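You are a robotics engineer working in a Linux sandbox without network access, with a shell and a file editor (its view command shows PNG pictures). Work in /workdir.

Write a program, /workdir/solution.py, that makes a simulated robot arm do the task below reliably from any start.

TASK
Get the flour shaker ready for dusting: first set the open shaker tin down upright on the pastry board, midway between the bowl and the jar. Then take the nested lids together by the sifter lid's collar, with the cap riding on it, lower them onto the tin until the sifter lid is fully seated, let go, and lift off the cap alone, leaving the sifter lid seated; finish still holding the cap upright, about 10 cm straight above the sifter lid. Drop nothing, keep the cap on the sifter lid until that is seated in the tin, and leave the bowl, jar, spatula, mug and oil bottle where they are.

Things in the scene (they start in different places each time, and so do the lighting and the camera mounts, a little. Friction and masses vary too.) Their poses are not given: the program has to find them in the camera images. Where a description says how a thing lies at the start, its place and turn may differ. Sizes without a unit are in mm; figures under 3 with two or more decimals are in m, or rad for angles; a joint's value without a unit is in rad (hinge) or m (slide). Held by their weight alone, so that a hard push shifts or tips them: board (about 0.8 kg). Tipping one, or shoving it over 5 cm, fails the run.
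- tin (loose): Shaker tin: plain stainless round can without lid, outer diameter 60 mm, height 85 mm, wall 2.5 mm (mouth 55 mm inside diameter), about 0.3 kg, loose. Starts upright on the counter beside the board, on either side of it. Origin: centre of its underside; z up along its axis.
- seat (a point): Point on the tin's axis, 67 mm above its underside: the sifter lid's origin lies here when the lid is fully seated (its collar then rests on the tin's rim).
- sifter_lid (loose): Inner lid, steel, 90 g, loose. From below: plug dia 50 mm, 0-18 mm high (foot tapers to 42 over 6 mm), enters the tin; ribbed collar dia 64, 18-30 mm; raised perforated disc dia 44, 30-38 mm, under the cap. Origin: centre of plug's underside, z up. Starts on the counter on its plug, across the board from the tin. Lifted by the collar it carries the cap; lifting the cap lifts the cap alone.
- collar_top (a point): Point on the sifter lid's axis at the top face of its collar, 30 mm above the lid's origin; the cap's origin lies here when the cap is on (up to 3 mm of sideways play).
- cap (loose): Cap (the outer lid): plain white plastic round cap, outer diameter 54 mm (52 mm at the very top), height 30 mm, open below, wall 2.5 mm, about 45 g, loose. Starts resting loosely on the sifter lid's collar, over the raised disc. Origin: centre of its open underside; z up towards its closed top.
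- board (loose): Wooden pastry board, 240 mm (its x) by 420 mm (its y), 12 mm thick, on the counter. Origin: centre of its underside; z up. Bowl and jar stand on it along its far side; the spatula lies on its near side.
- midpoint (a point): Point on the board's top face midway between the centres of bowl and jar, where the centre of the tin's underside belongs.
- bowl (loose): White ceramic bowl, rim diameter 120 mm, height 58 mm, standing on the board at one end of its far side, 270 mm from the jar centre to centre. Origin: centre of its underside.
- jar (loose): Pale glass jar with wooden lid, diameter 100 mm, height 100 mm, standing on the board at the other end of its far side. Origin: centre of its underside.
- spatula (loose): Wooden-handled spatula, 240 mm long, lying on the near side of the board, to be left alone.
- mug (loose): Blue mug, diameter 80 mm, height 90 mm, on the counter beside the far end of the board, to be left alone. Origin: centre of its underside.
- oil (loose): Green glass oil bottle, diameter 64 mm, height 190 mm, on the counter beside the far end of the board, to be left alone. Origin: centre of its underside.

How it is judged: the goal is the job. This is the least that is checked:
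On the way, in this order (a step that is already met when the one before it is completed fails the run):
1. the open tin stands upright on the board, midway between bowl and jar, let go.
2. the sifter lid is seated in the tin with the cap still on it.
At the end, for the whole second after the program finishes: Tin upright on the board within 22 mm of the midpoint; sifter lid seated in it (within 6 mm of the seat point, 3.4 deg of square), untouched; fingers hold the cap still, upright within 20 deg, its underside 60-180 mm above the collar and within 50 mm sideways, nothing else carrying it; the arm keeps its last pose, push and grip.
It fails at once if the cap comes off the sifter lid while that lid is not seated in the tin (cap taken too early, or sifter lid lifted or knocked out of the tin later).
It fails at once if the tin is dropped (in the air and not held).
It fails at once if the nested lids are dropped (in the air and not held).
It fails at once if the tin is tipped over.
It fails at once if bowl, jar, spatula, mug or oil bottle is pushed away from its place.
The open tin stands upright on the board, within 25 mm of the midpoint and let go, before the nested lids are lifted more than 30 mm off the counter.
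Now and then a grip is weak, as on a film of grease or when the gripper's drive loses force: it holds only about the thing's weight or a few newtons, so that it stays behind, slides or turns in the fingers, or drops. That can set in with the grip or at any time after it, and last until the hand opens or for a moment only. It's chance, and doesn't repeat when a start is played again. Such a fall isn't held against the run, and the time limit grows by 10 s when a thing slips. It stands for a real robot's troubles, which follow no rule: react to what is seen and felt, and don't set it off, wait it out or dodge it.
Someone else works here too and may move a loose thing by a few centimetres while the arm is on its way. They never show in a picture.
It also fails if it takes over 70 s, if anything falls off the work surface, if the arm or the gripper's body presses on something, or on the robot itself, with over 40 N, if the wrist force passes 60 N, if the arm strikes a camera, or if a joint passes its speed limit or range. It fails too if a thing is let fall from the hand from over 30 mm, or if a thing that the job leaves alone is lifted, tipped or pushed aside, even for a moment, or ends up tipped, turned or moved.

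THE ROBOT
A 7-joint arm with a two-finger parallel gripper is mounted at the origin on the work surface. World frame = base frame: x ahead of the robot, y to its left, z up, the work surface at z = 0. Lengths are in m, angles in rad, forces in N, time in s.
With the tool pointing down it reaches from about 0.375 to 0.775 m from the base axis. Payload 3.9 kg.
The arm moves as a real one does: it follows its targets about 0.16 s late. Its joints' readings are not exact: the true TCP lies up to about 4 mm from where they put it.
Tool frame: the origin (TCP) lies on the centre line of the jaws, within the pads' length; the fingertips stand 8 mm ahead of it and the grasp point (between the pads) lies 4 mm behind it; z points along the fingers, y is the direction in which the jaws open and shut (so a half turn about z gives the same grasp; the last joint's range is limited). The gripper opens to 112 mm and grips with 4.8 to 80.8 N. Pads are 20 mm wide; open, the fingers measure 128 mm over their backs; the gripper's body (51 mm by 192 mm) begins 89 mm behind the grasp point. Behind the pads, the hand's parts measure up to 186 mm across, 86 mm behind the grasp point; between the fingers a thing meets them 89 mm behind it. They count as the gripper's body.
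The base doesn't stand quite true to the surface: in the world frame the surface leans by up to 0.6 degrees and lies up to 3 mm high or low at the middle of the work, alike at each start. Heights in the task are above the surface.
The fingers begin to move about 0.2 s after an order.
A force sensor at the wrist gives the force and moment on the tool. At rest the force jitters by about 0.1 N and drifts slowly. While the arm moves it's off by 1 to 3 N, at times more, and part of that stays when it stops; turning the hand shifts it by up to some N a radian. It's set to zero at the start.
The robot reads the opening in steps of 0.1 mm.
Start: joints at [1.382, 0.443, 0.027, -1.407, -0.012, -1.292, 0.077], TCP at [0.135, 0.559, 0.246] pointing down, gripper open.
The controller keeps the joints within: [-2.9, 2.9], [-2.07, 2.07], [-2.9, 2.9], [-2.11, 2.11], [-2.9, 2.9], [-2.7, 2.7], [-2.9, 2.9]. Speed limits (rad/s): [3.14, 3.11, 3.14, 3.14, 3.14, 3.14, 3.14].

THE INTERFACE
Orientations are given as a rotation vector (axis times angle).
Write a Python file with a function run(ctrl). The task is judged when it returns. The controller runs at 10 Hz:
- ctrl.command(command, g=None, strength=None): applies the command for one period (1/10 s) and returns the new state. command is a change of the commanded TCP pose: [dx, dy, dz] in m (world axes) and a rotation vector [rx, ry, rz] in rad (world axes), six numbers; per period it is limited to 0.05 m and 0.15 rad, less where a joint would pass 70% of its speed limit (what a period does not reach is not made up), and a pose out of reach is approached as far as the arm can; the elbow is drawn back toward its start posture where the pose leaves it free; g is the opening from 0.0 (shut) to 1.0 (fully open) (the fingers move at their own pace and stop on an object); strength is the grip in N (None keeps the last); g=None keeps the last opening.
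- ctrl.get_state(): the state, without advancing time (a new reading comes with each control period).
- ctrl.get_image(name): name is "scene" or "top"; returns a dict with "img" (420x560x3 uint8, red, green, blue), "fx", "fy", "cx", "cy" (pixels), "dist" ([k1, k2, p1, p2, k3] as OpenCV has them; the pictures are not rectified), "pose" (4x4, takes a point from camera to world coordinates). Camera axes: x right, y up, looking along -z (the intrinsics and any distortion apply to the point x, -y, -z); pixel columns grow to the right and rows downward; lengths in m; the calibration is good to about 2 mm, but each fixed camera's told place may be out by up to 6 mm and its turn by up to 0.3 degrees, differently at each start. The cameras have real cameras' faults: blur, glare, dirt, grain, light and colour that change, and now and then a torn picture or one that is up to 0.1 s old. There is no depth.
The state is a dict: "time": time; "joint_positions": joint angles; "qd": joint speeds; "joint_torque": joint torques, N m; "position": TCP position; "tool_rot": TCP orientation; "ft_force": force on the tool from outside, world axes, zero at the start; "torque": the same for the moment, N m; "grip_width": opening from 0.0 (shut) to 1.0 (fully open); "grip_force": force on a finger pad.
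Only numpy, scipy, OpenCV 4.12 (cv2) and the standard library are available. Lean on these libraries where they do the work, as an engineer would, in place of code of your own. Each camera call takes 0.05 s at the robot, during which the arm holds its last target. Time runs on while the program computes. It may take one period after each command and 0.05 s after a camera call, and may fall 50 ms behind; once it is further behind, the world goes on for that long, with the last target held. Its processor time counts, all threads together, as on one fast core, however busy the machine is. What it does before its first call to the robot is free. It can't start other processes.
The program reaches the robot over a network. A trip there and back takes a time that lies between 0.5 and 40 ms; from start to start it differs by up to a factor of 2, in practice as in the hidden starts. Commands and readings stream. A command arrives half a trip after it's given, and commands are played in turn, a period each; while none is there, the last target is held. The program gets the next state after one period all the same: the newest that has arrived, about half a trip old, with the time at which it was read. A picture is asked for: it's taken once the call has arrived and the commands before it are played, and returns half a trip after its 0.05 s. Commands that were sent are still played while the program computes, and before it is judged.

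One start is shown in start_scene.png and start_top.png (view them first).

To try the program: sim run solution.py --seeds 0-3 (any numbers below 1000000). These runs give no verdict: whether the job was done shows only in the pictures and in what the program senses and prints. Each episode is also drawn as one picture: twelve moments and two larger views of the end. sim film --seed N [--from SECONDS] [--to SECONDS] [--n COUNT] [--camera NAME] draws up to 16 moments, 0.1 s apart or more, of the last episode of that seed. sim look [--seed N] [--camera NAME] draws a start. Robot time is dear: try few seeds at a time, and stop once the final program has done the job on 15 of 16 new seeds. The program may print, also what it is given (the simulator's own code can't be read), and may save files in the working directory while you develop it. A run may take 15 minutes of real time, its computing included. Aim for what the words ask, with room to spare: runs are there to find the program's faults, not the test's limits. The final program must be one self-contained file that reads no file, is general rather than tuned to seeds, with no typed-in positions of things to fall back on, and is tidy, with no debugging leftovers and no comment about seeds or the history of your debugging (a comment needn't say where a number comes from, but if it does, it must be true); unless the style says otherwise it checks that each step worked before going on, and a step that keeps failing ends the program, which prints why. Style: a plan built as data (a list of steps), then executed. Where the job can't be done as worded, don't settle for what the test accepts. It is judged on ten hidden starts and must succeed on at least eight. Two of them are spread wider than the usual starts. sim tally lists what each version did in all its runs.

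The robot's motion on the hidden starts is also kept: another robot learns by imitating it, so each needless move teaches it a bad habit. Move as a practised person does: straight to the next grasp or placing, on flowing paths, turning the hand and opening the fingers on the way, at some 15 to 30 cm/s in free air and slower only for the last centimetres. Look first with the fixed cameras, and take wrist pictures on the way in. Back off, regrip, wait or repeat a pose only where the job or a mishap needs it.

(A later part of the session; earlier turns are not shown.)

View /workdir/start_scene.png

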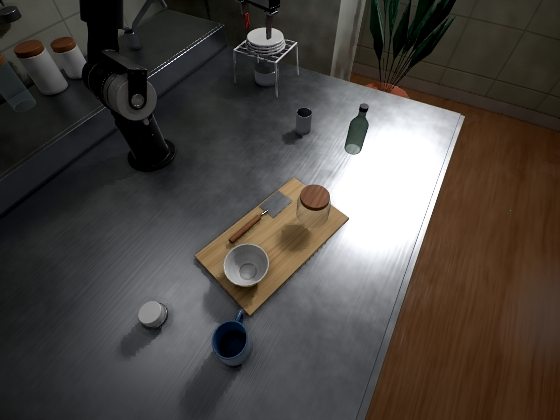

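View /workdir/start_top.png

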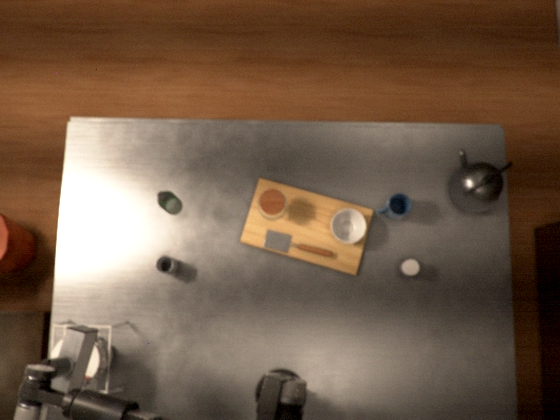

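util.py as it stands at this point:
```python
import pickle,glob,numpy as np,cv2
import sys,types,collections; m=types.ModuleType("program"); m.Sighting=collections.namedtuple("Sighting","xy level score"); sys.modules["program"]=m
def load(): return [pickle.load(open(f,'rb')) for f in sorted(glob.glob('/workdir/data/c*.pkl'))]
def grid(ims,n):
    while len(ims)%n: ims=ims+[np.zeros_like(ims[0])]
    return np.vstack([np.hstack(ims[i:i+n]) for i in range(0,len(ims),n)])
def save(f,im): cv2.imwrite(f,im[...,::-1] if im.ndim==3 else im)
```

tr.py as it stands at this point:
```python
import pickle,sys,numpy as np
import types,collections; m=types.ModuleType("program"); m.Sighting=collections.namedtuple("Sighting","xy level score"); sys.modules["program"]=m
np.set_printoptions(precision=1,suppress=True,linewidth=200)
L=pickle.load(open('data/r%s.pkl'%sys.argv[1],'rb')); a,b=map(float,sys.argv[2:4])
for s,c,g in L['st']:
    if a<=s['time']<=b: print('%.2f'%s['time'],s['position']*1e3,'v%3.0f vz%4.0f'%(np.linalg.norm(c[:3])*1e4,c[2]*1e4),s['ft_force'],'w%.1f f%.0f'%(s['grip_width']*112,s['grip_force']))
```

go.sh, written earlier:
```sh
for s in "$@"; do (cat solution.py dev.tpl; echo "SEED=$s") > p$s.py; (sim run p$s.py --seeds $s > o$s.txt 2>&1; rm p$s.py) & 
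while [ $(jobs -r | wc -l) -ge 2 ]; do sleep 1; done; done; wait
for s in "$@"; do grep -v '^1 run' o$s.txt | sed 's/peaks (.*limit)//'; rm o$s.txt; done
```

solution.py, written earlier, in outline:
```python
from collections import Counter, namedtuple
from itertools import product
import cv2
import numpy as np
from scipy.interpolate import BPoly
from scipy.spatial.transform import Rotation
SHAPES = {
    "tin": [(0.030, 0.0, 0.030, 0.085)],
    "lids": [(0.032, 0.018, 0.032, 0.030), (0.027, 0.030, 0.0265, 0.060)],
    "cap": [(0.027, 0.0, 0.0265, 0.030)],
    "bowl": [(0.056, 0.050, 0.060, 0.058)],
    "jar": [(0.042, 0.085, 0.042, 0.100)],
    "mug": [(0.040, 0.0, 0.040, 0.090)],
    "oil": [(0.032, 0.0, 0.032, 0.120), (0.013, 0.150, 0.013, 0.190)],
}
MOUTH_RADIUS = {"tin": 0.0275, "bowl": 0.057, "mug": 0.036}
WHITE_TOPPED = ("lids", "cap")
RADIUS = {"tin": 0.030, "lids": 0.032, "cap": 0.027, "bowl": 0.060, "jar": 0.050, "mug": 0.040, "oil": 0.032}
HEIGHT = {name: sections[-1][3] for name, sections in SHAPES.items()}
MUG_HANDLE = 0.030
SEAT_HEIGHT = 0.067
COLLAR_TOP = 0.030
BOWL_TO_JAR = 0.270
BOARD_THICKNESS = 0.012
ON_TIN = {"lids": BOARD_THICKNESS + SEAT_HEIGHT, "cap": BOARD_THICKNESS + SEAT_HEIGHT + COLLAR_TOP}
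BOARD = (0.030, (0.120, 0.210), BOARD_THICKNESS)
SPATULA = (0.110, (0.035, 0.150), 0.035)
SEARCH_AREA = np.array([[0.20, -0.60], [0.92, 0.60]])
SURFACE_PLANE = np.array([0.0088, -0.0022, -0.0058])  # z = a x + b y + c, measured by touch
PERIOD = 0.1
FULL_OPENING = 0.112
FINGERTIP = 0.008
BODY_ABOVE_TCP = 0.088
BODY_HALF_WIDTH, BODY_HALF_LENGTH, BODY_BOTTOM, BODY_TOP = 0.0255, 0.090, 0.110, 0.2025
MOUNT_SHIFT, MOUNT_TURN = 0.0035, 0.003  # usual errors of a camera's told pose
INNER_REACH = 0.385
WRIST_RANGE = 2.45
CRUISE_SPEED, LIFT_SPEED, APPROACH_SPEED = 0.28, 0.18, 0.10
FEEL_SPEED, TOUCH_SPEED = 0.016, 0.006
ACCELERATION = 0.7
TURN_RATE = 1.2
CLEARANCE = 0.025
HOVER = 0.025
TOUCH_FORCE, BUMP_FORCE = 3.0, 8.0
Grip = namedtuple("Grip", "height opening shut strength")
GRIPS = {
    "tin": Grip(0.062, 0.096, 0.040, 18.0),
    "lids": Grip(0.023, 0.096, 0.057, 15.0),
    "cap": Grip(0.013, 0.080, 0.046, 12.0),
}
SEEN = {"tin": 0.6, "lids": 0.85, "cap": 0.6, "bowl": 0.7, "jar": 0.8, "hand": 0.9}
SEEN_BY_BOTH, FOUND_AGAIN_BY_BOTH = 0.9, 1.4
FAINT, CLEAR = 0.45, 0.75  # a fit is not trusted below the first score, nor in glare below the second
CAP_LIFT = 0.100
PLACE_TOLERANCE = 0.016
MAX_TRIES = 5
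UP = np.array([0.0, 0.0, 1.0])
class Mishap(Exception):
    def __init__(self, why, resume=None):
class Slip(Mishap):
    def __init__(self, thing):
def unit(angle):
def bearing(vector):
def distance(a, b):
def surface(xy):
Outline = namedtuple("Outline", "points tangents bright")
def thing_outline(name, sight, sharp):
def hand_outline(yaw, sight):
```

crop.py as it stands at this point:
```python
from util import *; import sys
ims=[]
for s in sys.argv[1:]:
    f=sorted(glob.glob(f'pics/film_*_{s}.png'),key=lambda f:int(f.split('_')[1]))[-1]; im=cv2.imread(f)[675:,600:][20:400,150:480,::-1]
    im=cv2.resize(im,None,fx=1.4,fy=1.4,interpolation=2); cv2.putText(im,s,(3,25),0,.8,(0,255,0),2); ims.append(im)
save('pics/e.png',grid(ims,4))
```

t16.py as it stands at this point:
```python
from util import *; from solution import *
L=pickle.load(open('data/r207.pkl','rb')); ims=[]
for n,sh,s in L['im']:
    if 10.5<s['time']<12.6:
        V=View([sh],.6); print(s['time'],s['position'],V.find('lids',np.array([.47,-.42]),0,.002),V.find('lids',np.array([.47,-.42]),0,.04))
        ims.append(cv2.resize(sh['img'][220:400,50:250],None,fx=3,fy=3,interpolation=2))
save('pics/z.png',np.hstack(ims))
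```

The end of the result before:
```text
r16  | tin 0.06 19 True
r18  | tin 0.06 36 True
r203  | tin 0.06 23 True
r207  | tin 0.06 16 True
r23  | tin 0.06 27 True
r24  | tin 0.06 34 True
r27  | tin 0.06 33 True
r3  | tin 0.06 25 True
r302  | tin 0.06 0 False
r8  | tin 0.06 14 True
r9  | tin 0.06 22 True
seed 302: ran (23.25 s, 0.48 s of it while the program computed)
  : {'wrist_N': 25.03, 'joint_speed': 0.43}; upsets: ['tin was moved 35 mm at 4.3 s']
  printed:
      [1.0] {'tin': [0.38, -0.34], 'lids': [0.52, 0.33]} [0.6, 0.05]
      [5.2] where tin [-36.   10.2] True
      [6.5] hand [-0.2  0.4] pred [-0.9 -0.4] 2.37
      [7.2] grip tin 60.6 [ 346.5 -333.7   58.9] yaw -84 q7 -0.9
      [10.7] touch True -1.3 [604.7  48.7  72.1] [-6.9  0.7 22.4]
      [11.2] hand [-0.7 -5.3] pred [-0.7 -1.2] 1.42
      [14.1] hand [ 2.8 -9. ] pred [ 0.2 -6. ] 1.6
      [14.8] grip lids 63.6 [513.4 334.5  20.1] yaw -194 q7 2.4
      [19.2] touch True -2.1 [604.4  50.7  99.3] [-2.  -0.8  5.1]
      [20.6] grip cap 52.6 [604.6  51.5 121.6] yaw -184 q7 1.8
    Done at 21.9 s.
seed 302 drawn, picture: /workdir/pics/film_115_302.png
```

```bash
cd /workdir; python3 - <<'E'
s=open('dev.tpl').read().replace("    if 'rim' in kind:","""    if 'peek' in kind:
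        wn=World.where_now
        World.where_now=lambda w,n,*a:(w.seen[n],False) if once('peek') else wn(w,n,*a)
    if 'rim' in kind:""")
open('dev.tpl','w').write(s)
E
FAULT=peek bash go.sh 305; sim run solution.py --seeds 400-407 | sed 's/peaks (.*limit)//' | grep -v drawn; python3 crop.py 400 401 402 403 404 405 406 407
```

View /workdir/pics/e.png

```text
seed 305: ran (25.88 s, 0.52 s of it while the program computed)
  : {'wrist_N': 24.28, 'joint_speed': 0.39}; upsets: ['tin was moved 32 mm at 4.4 s']
  printed:
      [1.0] {'tin': [0.37, -0.38], 'lids': [0.45, 0.3]} [0.68, -0.06]
      INJECT peek
      [6.5] where tin [-13.2  30.4] True
      [8.6] hand [-4.3  3.5] pred [-2.4 -0.3] 2.39
      [9.3] grip tin 58.3 [ 361.8 -357.6   60.2] yaw -79 q7 -1.0
      [12.6] touch True -0.0 [677.8 -64.   74.3] [-5.8  2.2 20.8]
      [13.0] hand [-3.4  4.4] pred [-3.  4.] 1.67
      [16.5] hand [-6.1  6.4] pred [-4.6  6. ] 1.58
      [16.5] where lids [0. 0.] False
      [17.2] grip lids 63.6 [452.5 298.1  20.5] yaw -124 q7 1.3
      [21.8] touch True 0.0 [678.1 -64.9 102.3] [-4.2  2.3 12.4]
      [23.2] grip cap 54.6 [678.5 -64.7 122.7] yaw -139 q7 0.8
    Done at 24.5 s.
seed 305 drawn, picture: /workdir/pics/film_116_305.png
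seed 400: ran (20.93 s, 0.53 s of it while the program computed)
  : {'wrist_N': 32.27, 'joint_speed': 0.29}
  printed:
    Done at 19.6 s.
seed 401: ran (21.86 s, 0.47 s of it while the program computed)
  : {'wrist_N': 22.6, 'joint_speed': 0.36}; upsets: ['tin was moved 19 mm at 4.3 s']
  printed:
    Done at 20.5 s.
seed 402: ran (24.61 s, 0.51 s of it while the program computed)
  : {'wrist_N': 17.78, 'joint_speed': 0.2}; upsets: ['tin was moved 20 mm at 4.5 s']
  printed:
    Done at 23.3 s.
seed 403: ran (25.98 s, 0.47 s of it while the program computed)
  : {'wrist_N': 17.28, 'joint_speed': 0.36}; upsets: ['tin was moved 28 mm at 2.3 s']
  printed:
    5.1 s, stand the tin on the board: the tin slipped out of the fingers
    Done at 24.6 s.
seed 404: ran (24.19 s, 0.45 s of it while the program computed)
  : {'wrist_N': 21.8, 'joint_speed': 0.37}; upsets: ['tin was moved 27 mm at 4.5 s']
  printed:
    Done at 22.9 s.
seed 405: ran (21.87 s, 0.42 s of it while the program computed)
  : {'wrist_N': 21.69, 'joint_speed': 0.28}
  printed:
    Done at 20.5 s.
seed 406: ran (24.62 s, 0.47 s of it while the program computed)
  : {'wrist_N': 32.04, 'joint_speed': 0.51}
  printed:
    Done at 23.3 s.
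seed 407: ran (20.89 s, 0.48 s of it while the program computed)
  : {'wrist_N': 20.46, 'joint_speed': 0.33}
  printed:
    Done at 19.6 s.
8 run
```

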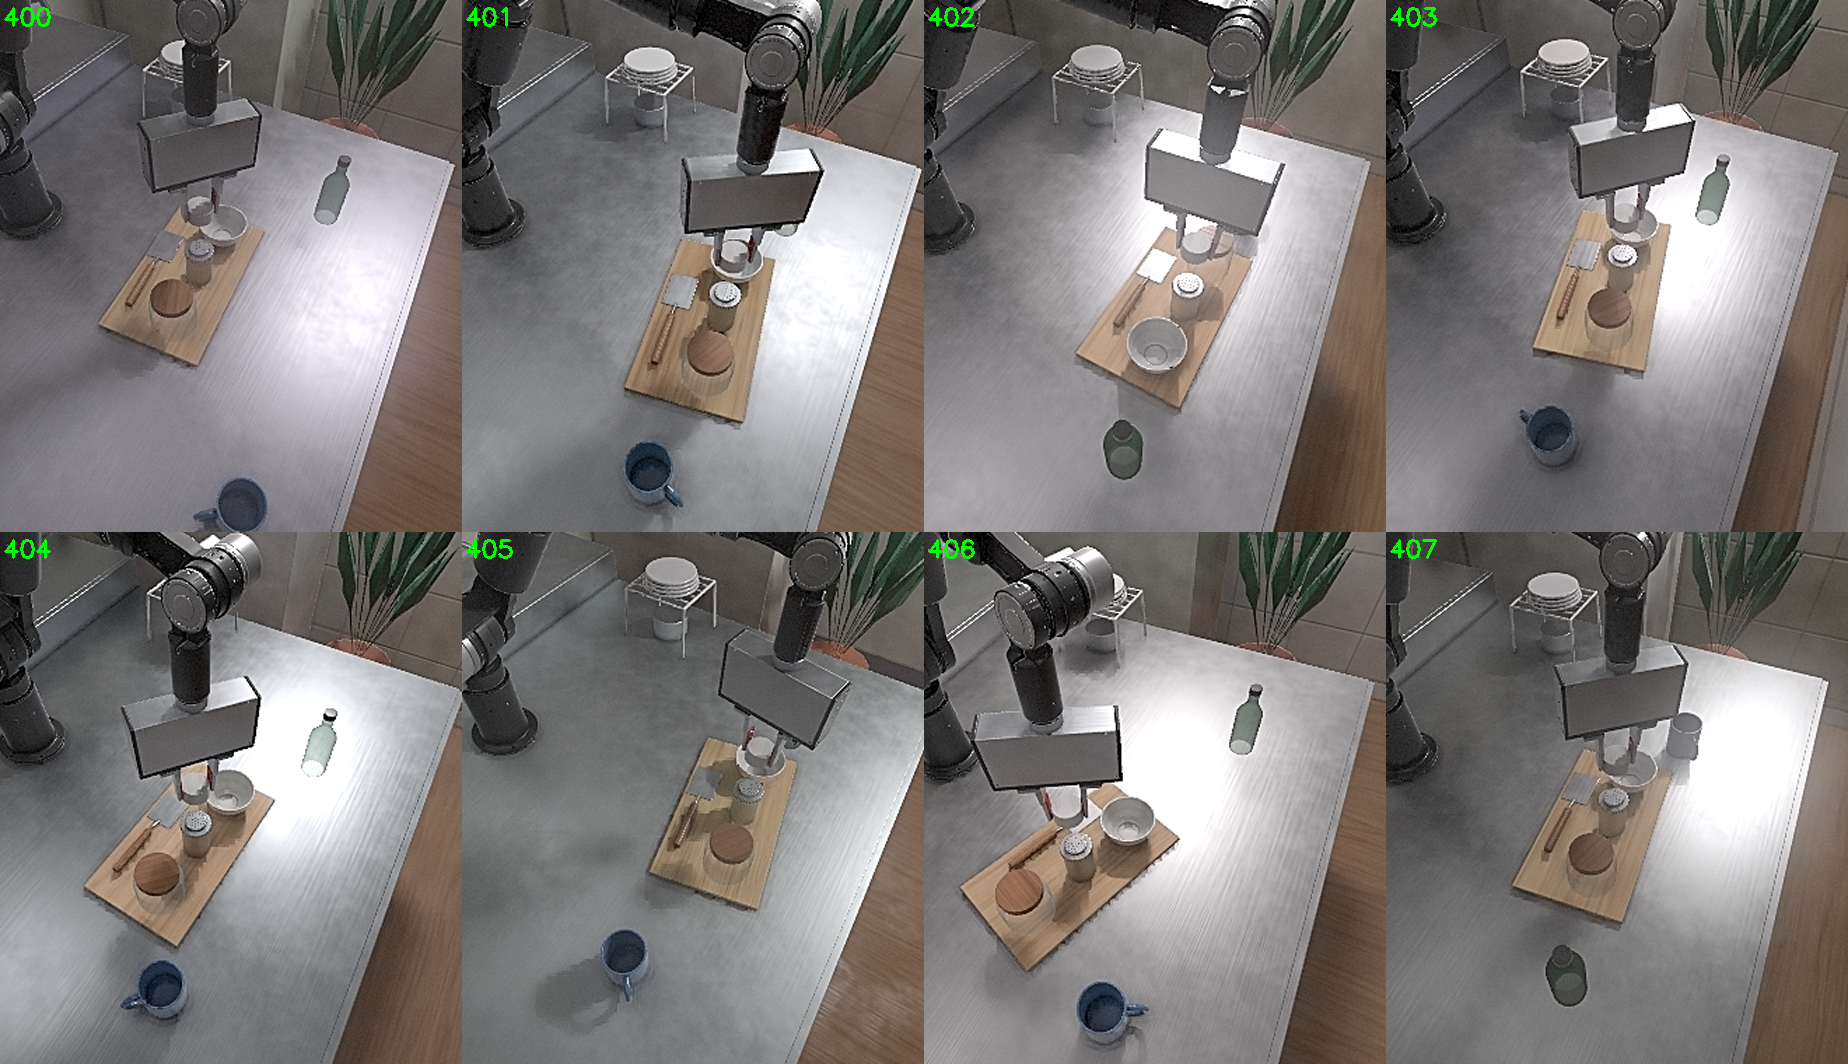

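```bash
cd /workdir; sim run solution.py --seeds 408-415 | sed 's/peaks (.*limit)//' | grep -v drawn; python3 crop.py 408 409 410 411 412 413 414 415
python3 - <<'E'
from util import *
# bystanders: first and last scene thumbnails of each film
ims=[]
for s in range(400,416):
    f=sorted(glob.glob(f'pics/film_*_{s}.png'))[-1]; im=cv2.imread(f)[...,::-1]; a=im[:225,:300]; b=im[450:675,900:1200]
    d=np.clip(cv2.absdiff(a,b).astype(int)*3,0,255).astype(np.uint8); ims.append(cv2.resize(cv2.addWeighted(d,1,np.ascontiguousarray(a),.25,0),None,fx=1.5,fy=1.5))
save('pics/z.png',grid(ims,4))
E
sim tally solution.py
```

View /workdir/pics/e.png

View /workdir/pics/z.png

```text
seed 408: ran (22.11 s, 0.47 s of it while the program computed)
  : {'wrist_N': 20.65, 'joint_speed': 0.39}; upsets: ['tin was moved 26 mm at 1.9 s']
  printed:
    Done at 20.8 s.
seed 409: ran (22.51 s, 0.47 s of it while the program computed)
  : {'wrist_N': 27.16, 'joint_speed': 0.38}
  printed:
    Done at 21.2 s.
seed 410: ran (24.02 s, 0.49 s of it while the program computed)
  : {'wrist_N': 29.67, 'joint_speed': 0.38}
  printed:
    Done at 22.7 s.
seed 411: ran (21.6 s, 0.47 s of it while the program computed)
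  : {'wrist_N': 31.2, 'joint_speed': 0.38}; upsets: ['tin was moved 29 mm at 2.4 s']
  printed:
    Done at 20.3 s.
seed 412: ran (23.06 s, 0.46 s of it while the program computed)
  : {'wrist_N': 21.29, 'joint_speed': 0.41}
  printed:
    Done at 21.7 s.
seed 413: ran (23.39 s, 0.44 s of it while the program computed)
  : {'wrist_N': 18.58, 'joint_speed': 0.34}; upsets: ['tin was moved 29 mm at 4.6 s']
  printed:
    Done at 22.1 s.
seed 414: ran (23.22 s, 0.42 s of it while the program computed)
  : {'wrist_N': 22.74, 'joint_speed': 0.3}
  printed:
    15.1 s, seat the lids: the lids did not come to rest in their seat
    16.8 s, seat the lids: the lids did not come to rest in their seat
    18.4 s, seat the lids: the lids did not come to rest in their seat
    20.1 s, seat the lids: the lids did not come to rest in their seat
    21.8 s, seat the lids: the lids did not come to rest in their seat
    Stopped: could not seat the lids.
seed 415: ran (20.88 s, 0.45 s of it while the program computed)
  : {'wrist_N': 22.23, 'joint_speed': 0.36}
  printed:
    Done at 19.5 s.
8 run
versions 1-26: 51 runs
version 27, cap.py: 41 runs, on seeds 100-139,203; peak wrist force 0 N, highest fall 0 mm, largest shift of a thing to be left alone 0 mm
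version 28, p25.py: 1 runs, on seeds 25; peak wrist force 19 N, highest fall 1 mm, largest shift of a thing to be left alone 0 mm
version 29, p26.py: 1 runs, on seeds 26; peak wrist force 18 N, highest fall 0 mm, largest shift of a thing to be left alone 0 mm
version 30, p27.py: 1 runs, on seeds 27; peak wrist force 20 N, highest fall 3 mm, largest shift of a thing to be left alone 0 mm
version 31, solution.py: 8 runs, on seeds 200-207; peak wrist force 25 N, highest fall 1 mm, largest shift of a thing to be left alone 0 mm
version 32, p207.py: 1 runs, on seeds 207; peak wrist force 10 N, highest fall 1 mm, largest shift of a thing to be left alone 0 mm
version 33, p203.py: 1 runs, on seeds 203; peak wrist force 13 N, highest fall 1 mm, largest shift of a thing to be left alone 0 mm
version 34, solution.py: 8 runs, on seeds 300-307; peak wrist force 29 N, highest fall 1 mm, largest shift of a thing to be left alone 0 mm
version 35, p302.py: 1 runs, on seeds 302; peak wrist force 27 N, highest fall 1 mm, largest shift of a thing to be left alone 0 mm
version 36, p302.py: 1 runs, on seeds 302; peak wrist force 25 N, highest fall 1 mm, largest shift of a thing to be left alone 0 mm
version 37, p305.py: 1 runs, on seeds 305; peak wrist force 24 N, highest fall 1 mm, largest shift of a thing to be left alone 0 mm
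version 38, solution.py as it stands: 16 runs, on seeds 400-415; peak wrist force 32 N, highest fall 1 mm, largest shift of a thing to be left alone 0 mm
```

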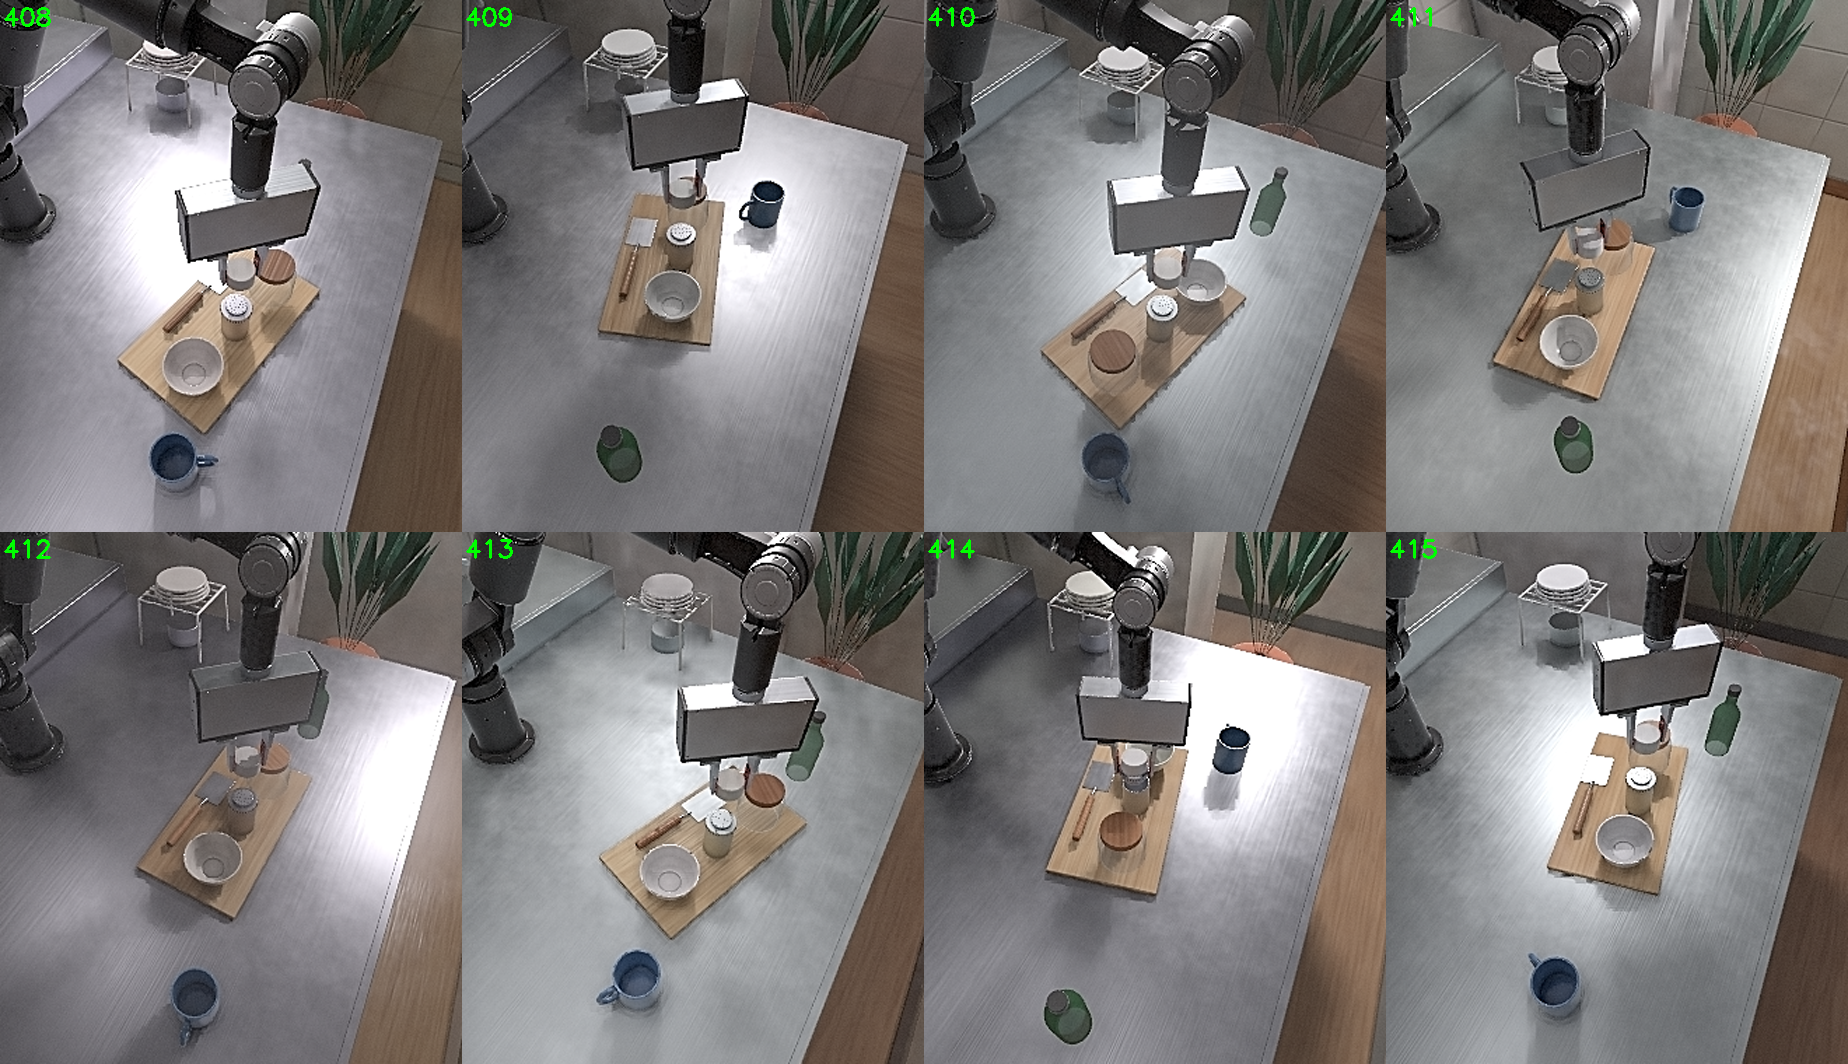

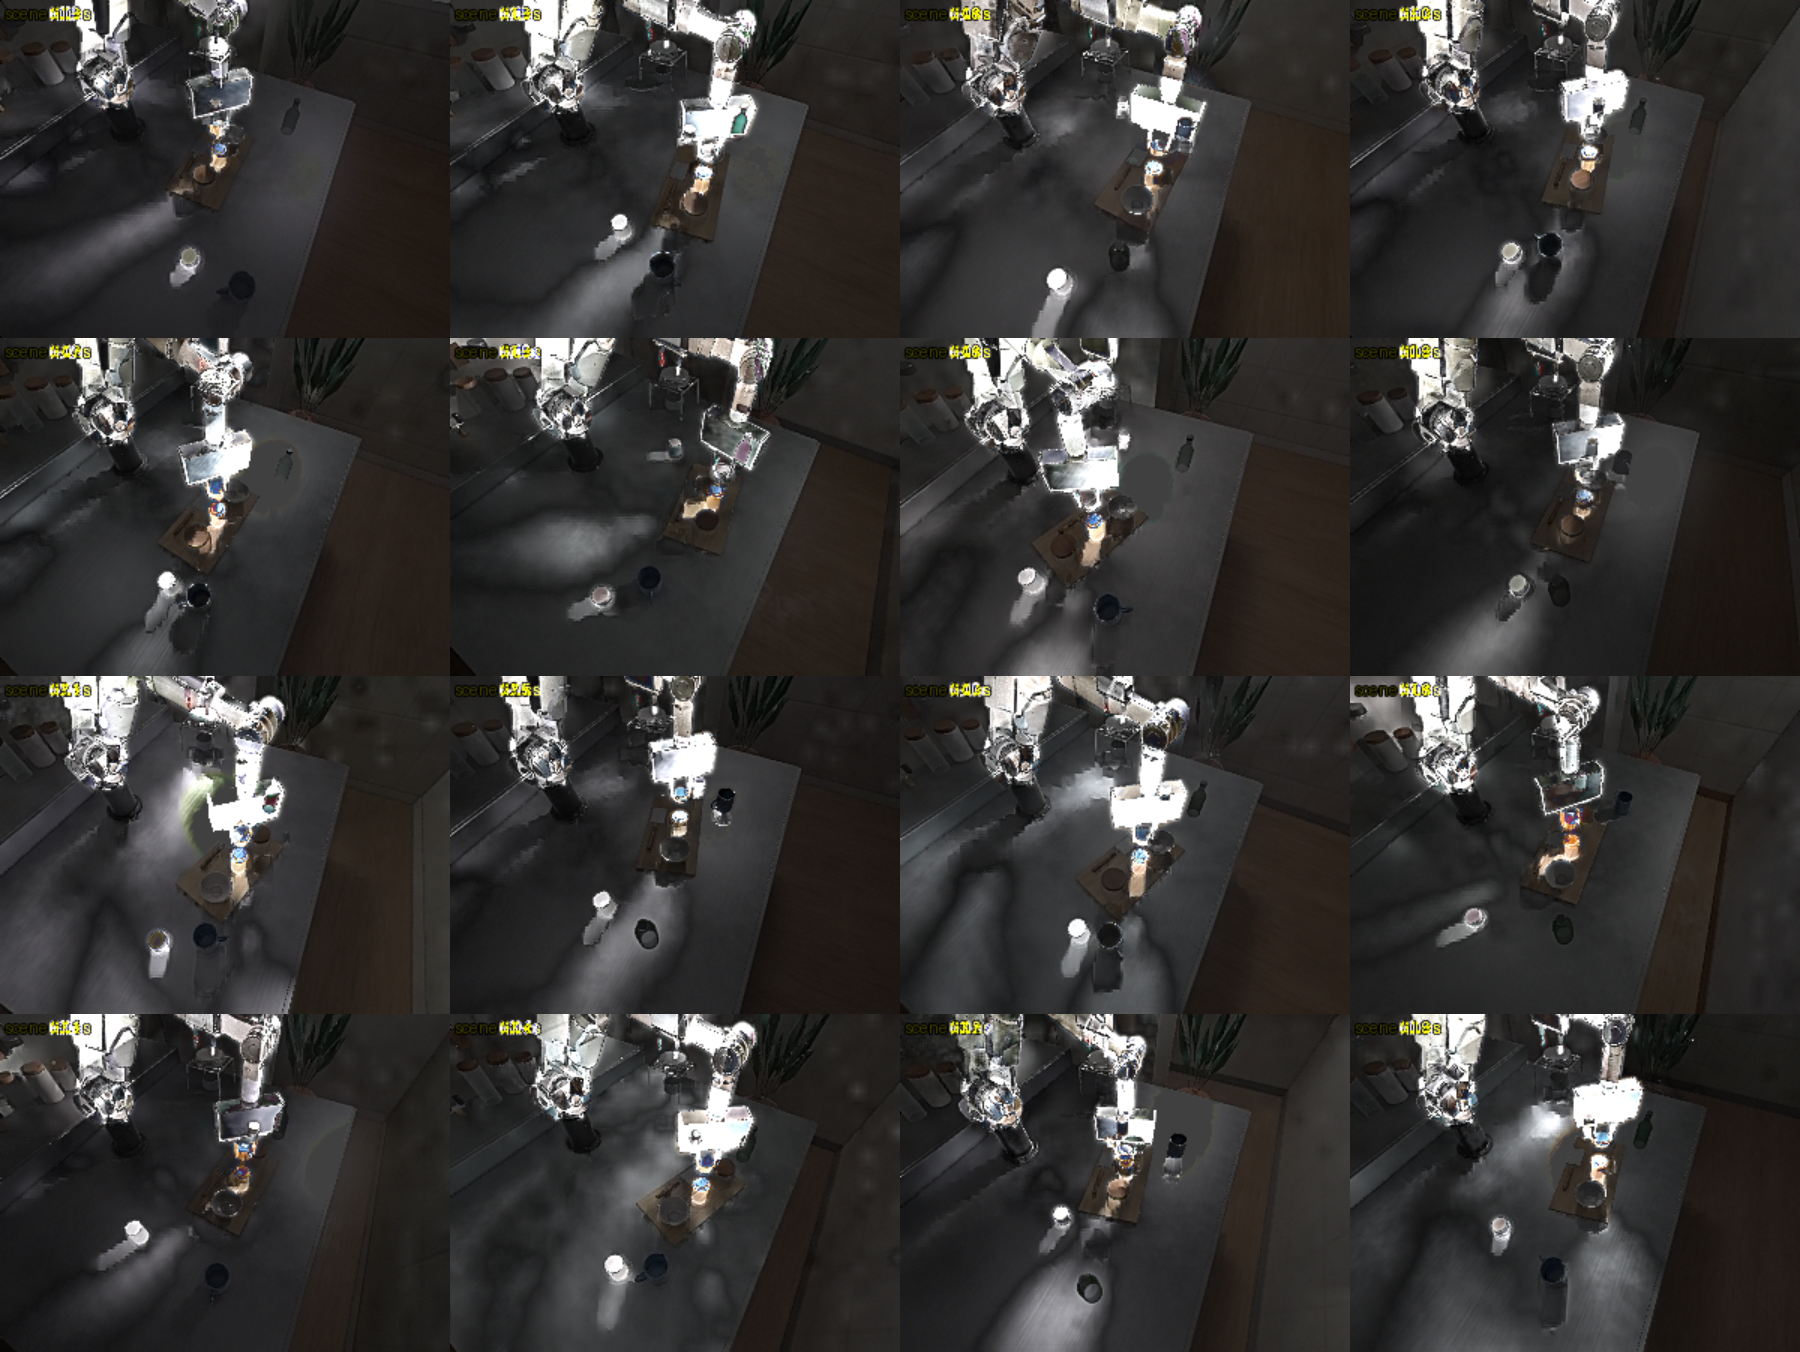

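```bash
cd /workdir; sim film --seed 414 --from 13.9 --to 17.2 --n 4; sim film --seed 414 --from 19.3 --to 21.2 --n 2; ls pics | grep 414; python3 - <<'E'
from util import *
for f in sorted(glob.glob('pics/*_414.png')): print(f,cv2.imread(f).shape)
im=cv2.imread(glob.glob('pics/film_*_414.png')[0])[675:,600:][150:270,260:340,::-1]
save('pics/z.png',cv2.resize(im,None,fx=8,fy=8,interpolation=2))
E
```

View /workdir/pics/z.png

```text
picture: /workdir/pics/part_1_414.png
picture: /workdir/pics/part_2_414.png
film_132_414.png
part_1_414.png
part_2_414.png
pics/film_132_414.png (1125, 1200, 3)
pics/part_1_414.png (900, 1200, 3)
pics/part_2_414.png (450, 1200, 3)
```

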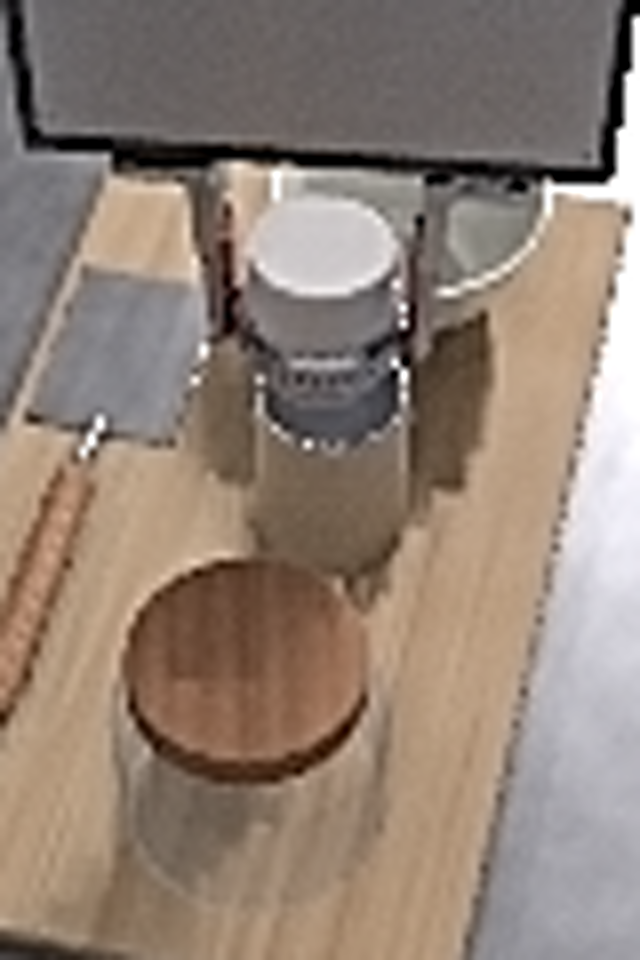

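```bash
cd /workdir; cp solution.py validated.py; bash go.sh 414
```

```text
seed 414: ran (23.5 s, 0.53 s of it while the program computed)
  : {'wrist_N': 22.74, 'joint_speed': 0.3}
  printed:
      [1.0] {'tin': [0.39, 0.33], 'lids': [0.41, -0.21]} [0.54, 0.08]
      [3.9] hand [ 2.5 -6.4] pred [-0.8 -1.2] 1.74
      [4.6] grip tin 60.2 [389.8 332.2  59.5] yaw 1 q7 -0.9
      [7.5] touch True 0.6 [534.5  79.5  73.3] [-3.3  1.2 12.6]
      [7.9] hand [ 2.3 -5.5] pred [ 1.5 -4.4] 1.65
      [10.9] hand [ 0.3 -2.1] pred [ 2.2 -3.6] 2.12
      [11.6] grip lids 63.6 [ 408.1 -212.5   21.5] yaw 21 q7 -2.4
      [14.6] touch True 15.9 [534.7  76.9 116.6] [-0.9  0.9  4.4]
    15.2 s, seat the lids: the lids did not come to rest in their seat
      [16.3] touch True 16.1 [534.5  74.3 116.9] [-1.1  1.3  8.7]
    16.9 s, seat the lids: the lids did not come to rest in their seat
      [18.1] touch True 14.9 [535.7  75.  115.6] [-0.   0.9  5.5]
    18.6 s, seat the lids: the lids did not come to rest in their seat
      [19.7] touch True 16.6 [535.3  67.9 117.3] [-1.3  0.9 12.7]
    20.3 s, seat the lids: the lids did not come to rest in their seat
      [21.4] touch True 16.3 [536.1  70.  117. ] [-1.3  0.9 10.8]
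    22.0 s, seat the lids: the lids did not come to rest in their seat
    Stopped: could not seat the lids.
seed 414 drawn, picture: /workdir/pics/film_133_414.png
```

```bash
cd /workdir; python3 tr.py 414 11.2 12.2; python3 tr.py 414 14 14.9; cat > t22.py <<'E'
from util import *; from solution import *
class C:
    def __init__(s,l): s.l=l; s.n=-1
    def get_image(s,c): s.n+=1; return s.l[s.n]
L=pickle.load(open('data/r414.pkl','rb')); w=World(C([x[1] for x in L['im']])); w.survey(); print(w.seen['lids']); ims=[]
for n,sh,s in L['im'][8:]:
    V=View([sh],True); t=s['position']; o=np.array([2.3,-5.5])*1e-3
    lv=t[2]-.023-surface(t[:2]); a=V.find('tin',np.array([.5345,.0795])+o,.012,.016); b=V.find('lids',t[:2]+o,lv if s['time']>12 else 0,.016)
    print(round(s['time'],1),(t*1e3).round(1),'tin',((a[0]-o)*1e3).round(1),round(a[1],2),'lids-tcp',((b[0]-o-t[:2])*1e3).round(1),round(b[1],2))
    x,y=V.project(np.r_[t[:2],t[2]-.02][None])[0].astype(int)-28
    im=cv2.resize(sh['img'][y:y+56,x:x+56],None,fx=7,fy=7,interpolation=2); ims.append(im)
save('pics/z.png',grid(ims[:8],4))
E
python3 t22.py
```

View /workdir/pics/z.png

```text
11.21 [ 406.8 -211.6   21.6] v  0 vz   0 [-0.3  0.3 -0.1] w91.8 f0
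11.31 [ 406.4 -211.8   21.1] v  0 vz   0 [-0.3  0.1 -0. ] w80.4 f0
11.41 [ 406.6 -211.9   21. ] v  0 vz   0 [ 0.9  0.1 -0.4] w68.1 f0
11.51 [ 407.6 -212.3   21.3] v  0 vz   0 [-0.4 -0.4 -1. ] w63.6 f15
11.61 [ 408.1 -212.5   21.5] v  0 vz   0 [-0.5 -0.  -1. ] w63.6 f15
11.71 [ 408.5 -212.6   21.6] v 34 vz  34 [-0.1 -0.1 -1.6] w63.6 f15
11.81 [ 407.9 -212.2   21.9] v100 vz 100 [ 0.1  0.1 -1.4] w63.6 f15
11.91 [ 406.4 -211.1   24.9] v168 vz 168 [-0.7 -1.2 -2.8] w63.6 f15
12.01 [ 407.1 -210.5   36.2] v190 vz 190 [-0.1 -0.9 -3. ] w63.6 f15
12.11 [ 407.9 -211.2   53. ] v156 vz 139 [-1.1 -1.3 -2.9] w63.6 f15
14.08 [534.6  78.9 128. ] v 16 vz -16 [-0.2 -0.  -1.6] w63.6 f15
14.18 [534.3  78.6 123.2] v 16 vz -16 [-0.5  0.5 -1.7] w63.6 f15
14.28 [534.5  77.5 120.9] v 16 vz -16 [-0.  -0.2 -1.4] w63.6 f15
14.38 [534.6  76.9 119.3] v 16 vz -16 [-0.6 -0.7 -1.5] w63.6 f15
14.48 [534.7  76.6 117.9] v 16 vz -16 [-0.6  0.3  3.5] w63.6 f15
14.58 [534.7  76.9 116.6] v 51 vz  51 [-0.9  0.9  4.4] w63.6 f15
14.68 [534.5  77.1 116.5] v 67 vz  67 [-0.8  0.8  4.7] w63.6 f15
14.78 [532.6  76.7 116.9] v 84 vz  84 [0.7 0.4 1.8] w63.6 f15
14.88 [530.9  76.2 122.3] v 72 vz  72 [-1.3 -1.2 -1.6] w63.6 f15
Sighting(xy=array([ 0.4088, -0.2154]), level=0.0, score=1.62128484249115)
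7.9 [534.6  78.8  72.6] tin [531.7  75.5] 0.6 lids-tcp [  1.2 -10.8] 0.22
9.8 [ 412.3 -208.3  112.9] tin [530.9  76.3] 0.64 lids-tcp [-5.6 -1.6] 1.59
10.9 [ 406.8 -211.6   22.2] tin [530.9  76.3] 0.66 lids-tcp [0.  1.6] 1.25
13.6 [527.8  68.9 168.4] tin [530.1  76.3] 0.46 lids-tcp [-5.6 -2. ] 1.17
15.3 [533.9  77.  143.6] tin [531.3  74.3] 0.43 lids-tcp [-2.  0.] 1.02
16.9 [534.   73.3 143.4] tin [531.3  75.9] 0.41 lids-tcp [-2.   0.8] 0.94
18.7 [534.3  74.4 143.6] tin [531.7  72.7] 0.48 lids-tcp [-2.4  4.8] 1.04
20.4 [534.3  67.9 143.4] tin [531.3  75.1] 0.35 lids-tcp [-2.8  4.4] 0.92
22.1 [535.1  70.4 143.4] tin [531.3  75.1] 0.38 lids-tcp [-3.6  4.8] 0.92
22.2 [535.   70.4 143.7] tin [531.3  75.1] 0.43 lids-tcp [-4.   4.4] 0.95
```

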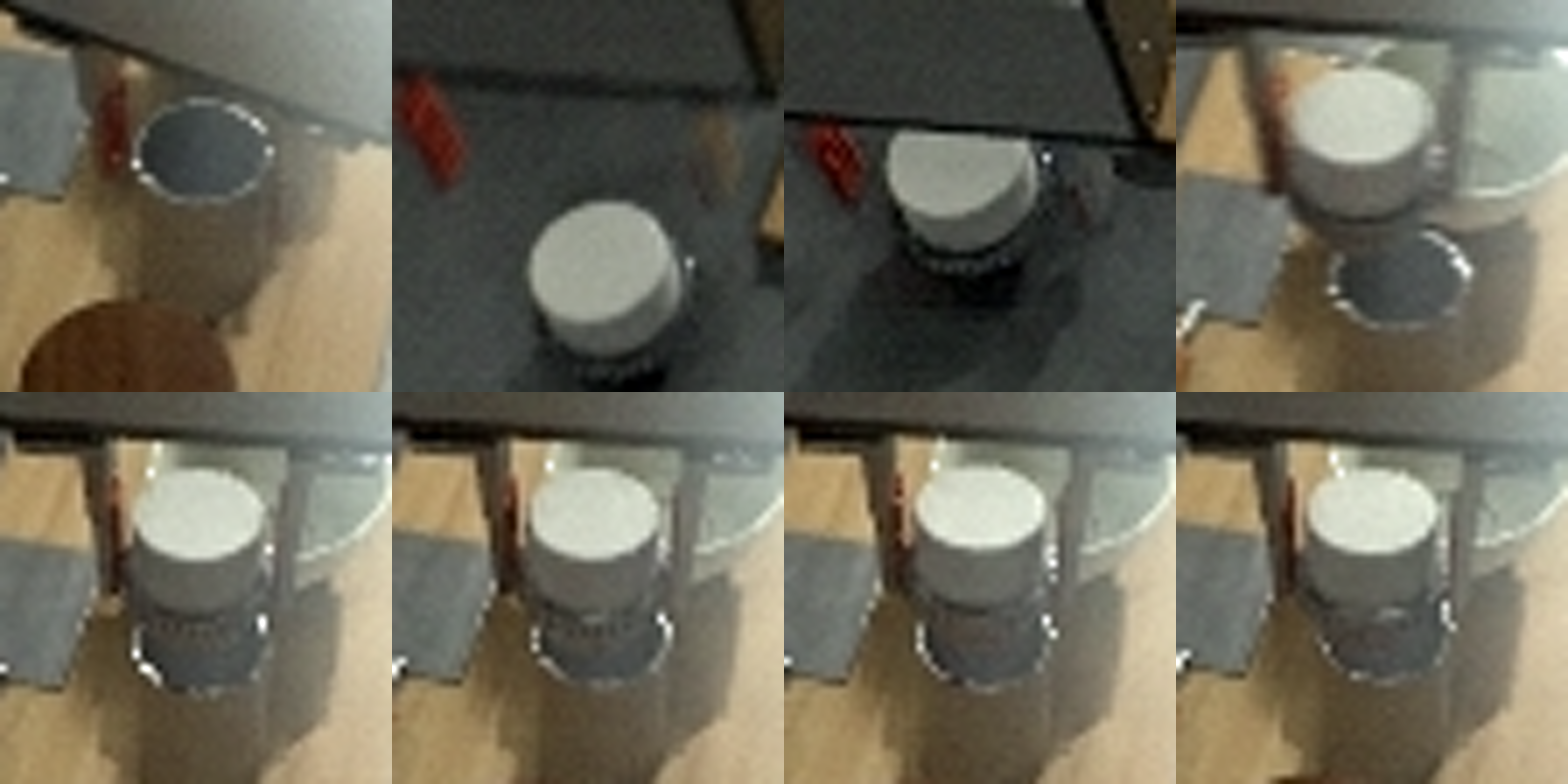

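```bash
cd /workdir; cmp solution.py validated.py && echo unchanged; grep -nE "seed|open\(|pickle|debug" solution.py; mkdir -p scratch; mv t*.py p.py probe* cap.py calib.tpl dev.tpl go.sh ed.py util.py vis.py crop.py ends.py validated.py data scratch/; rm -rf __pycache__; ls; sim tally solution.py | grep "as it stands"
```

```text
unchanged
pics
scratch
solution.py
start_scene.png
start_top.png
version 38, solution.py as it stands: 16 runs, on seeds 400-415; peak wrist force 32 N, highest fall 1 mm, largest shift of a thing to be left alone 0 mm
```

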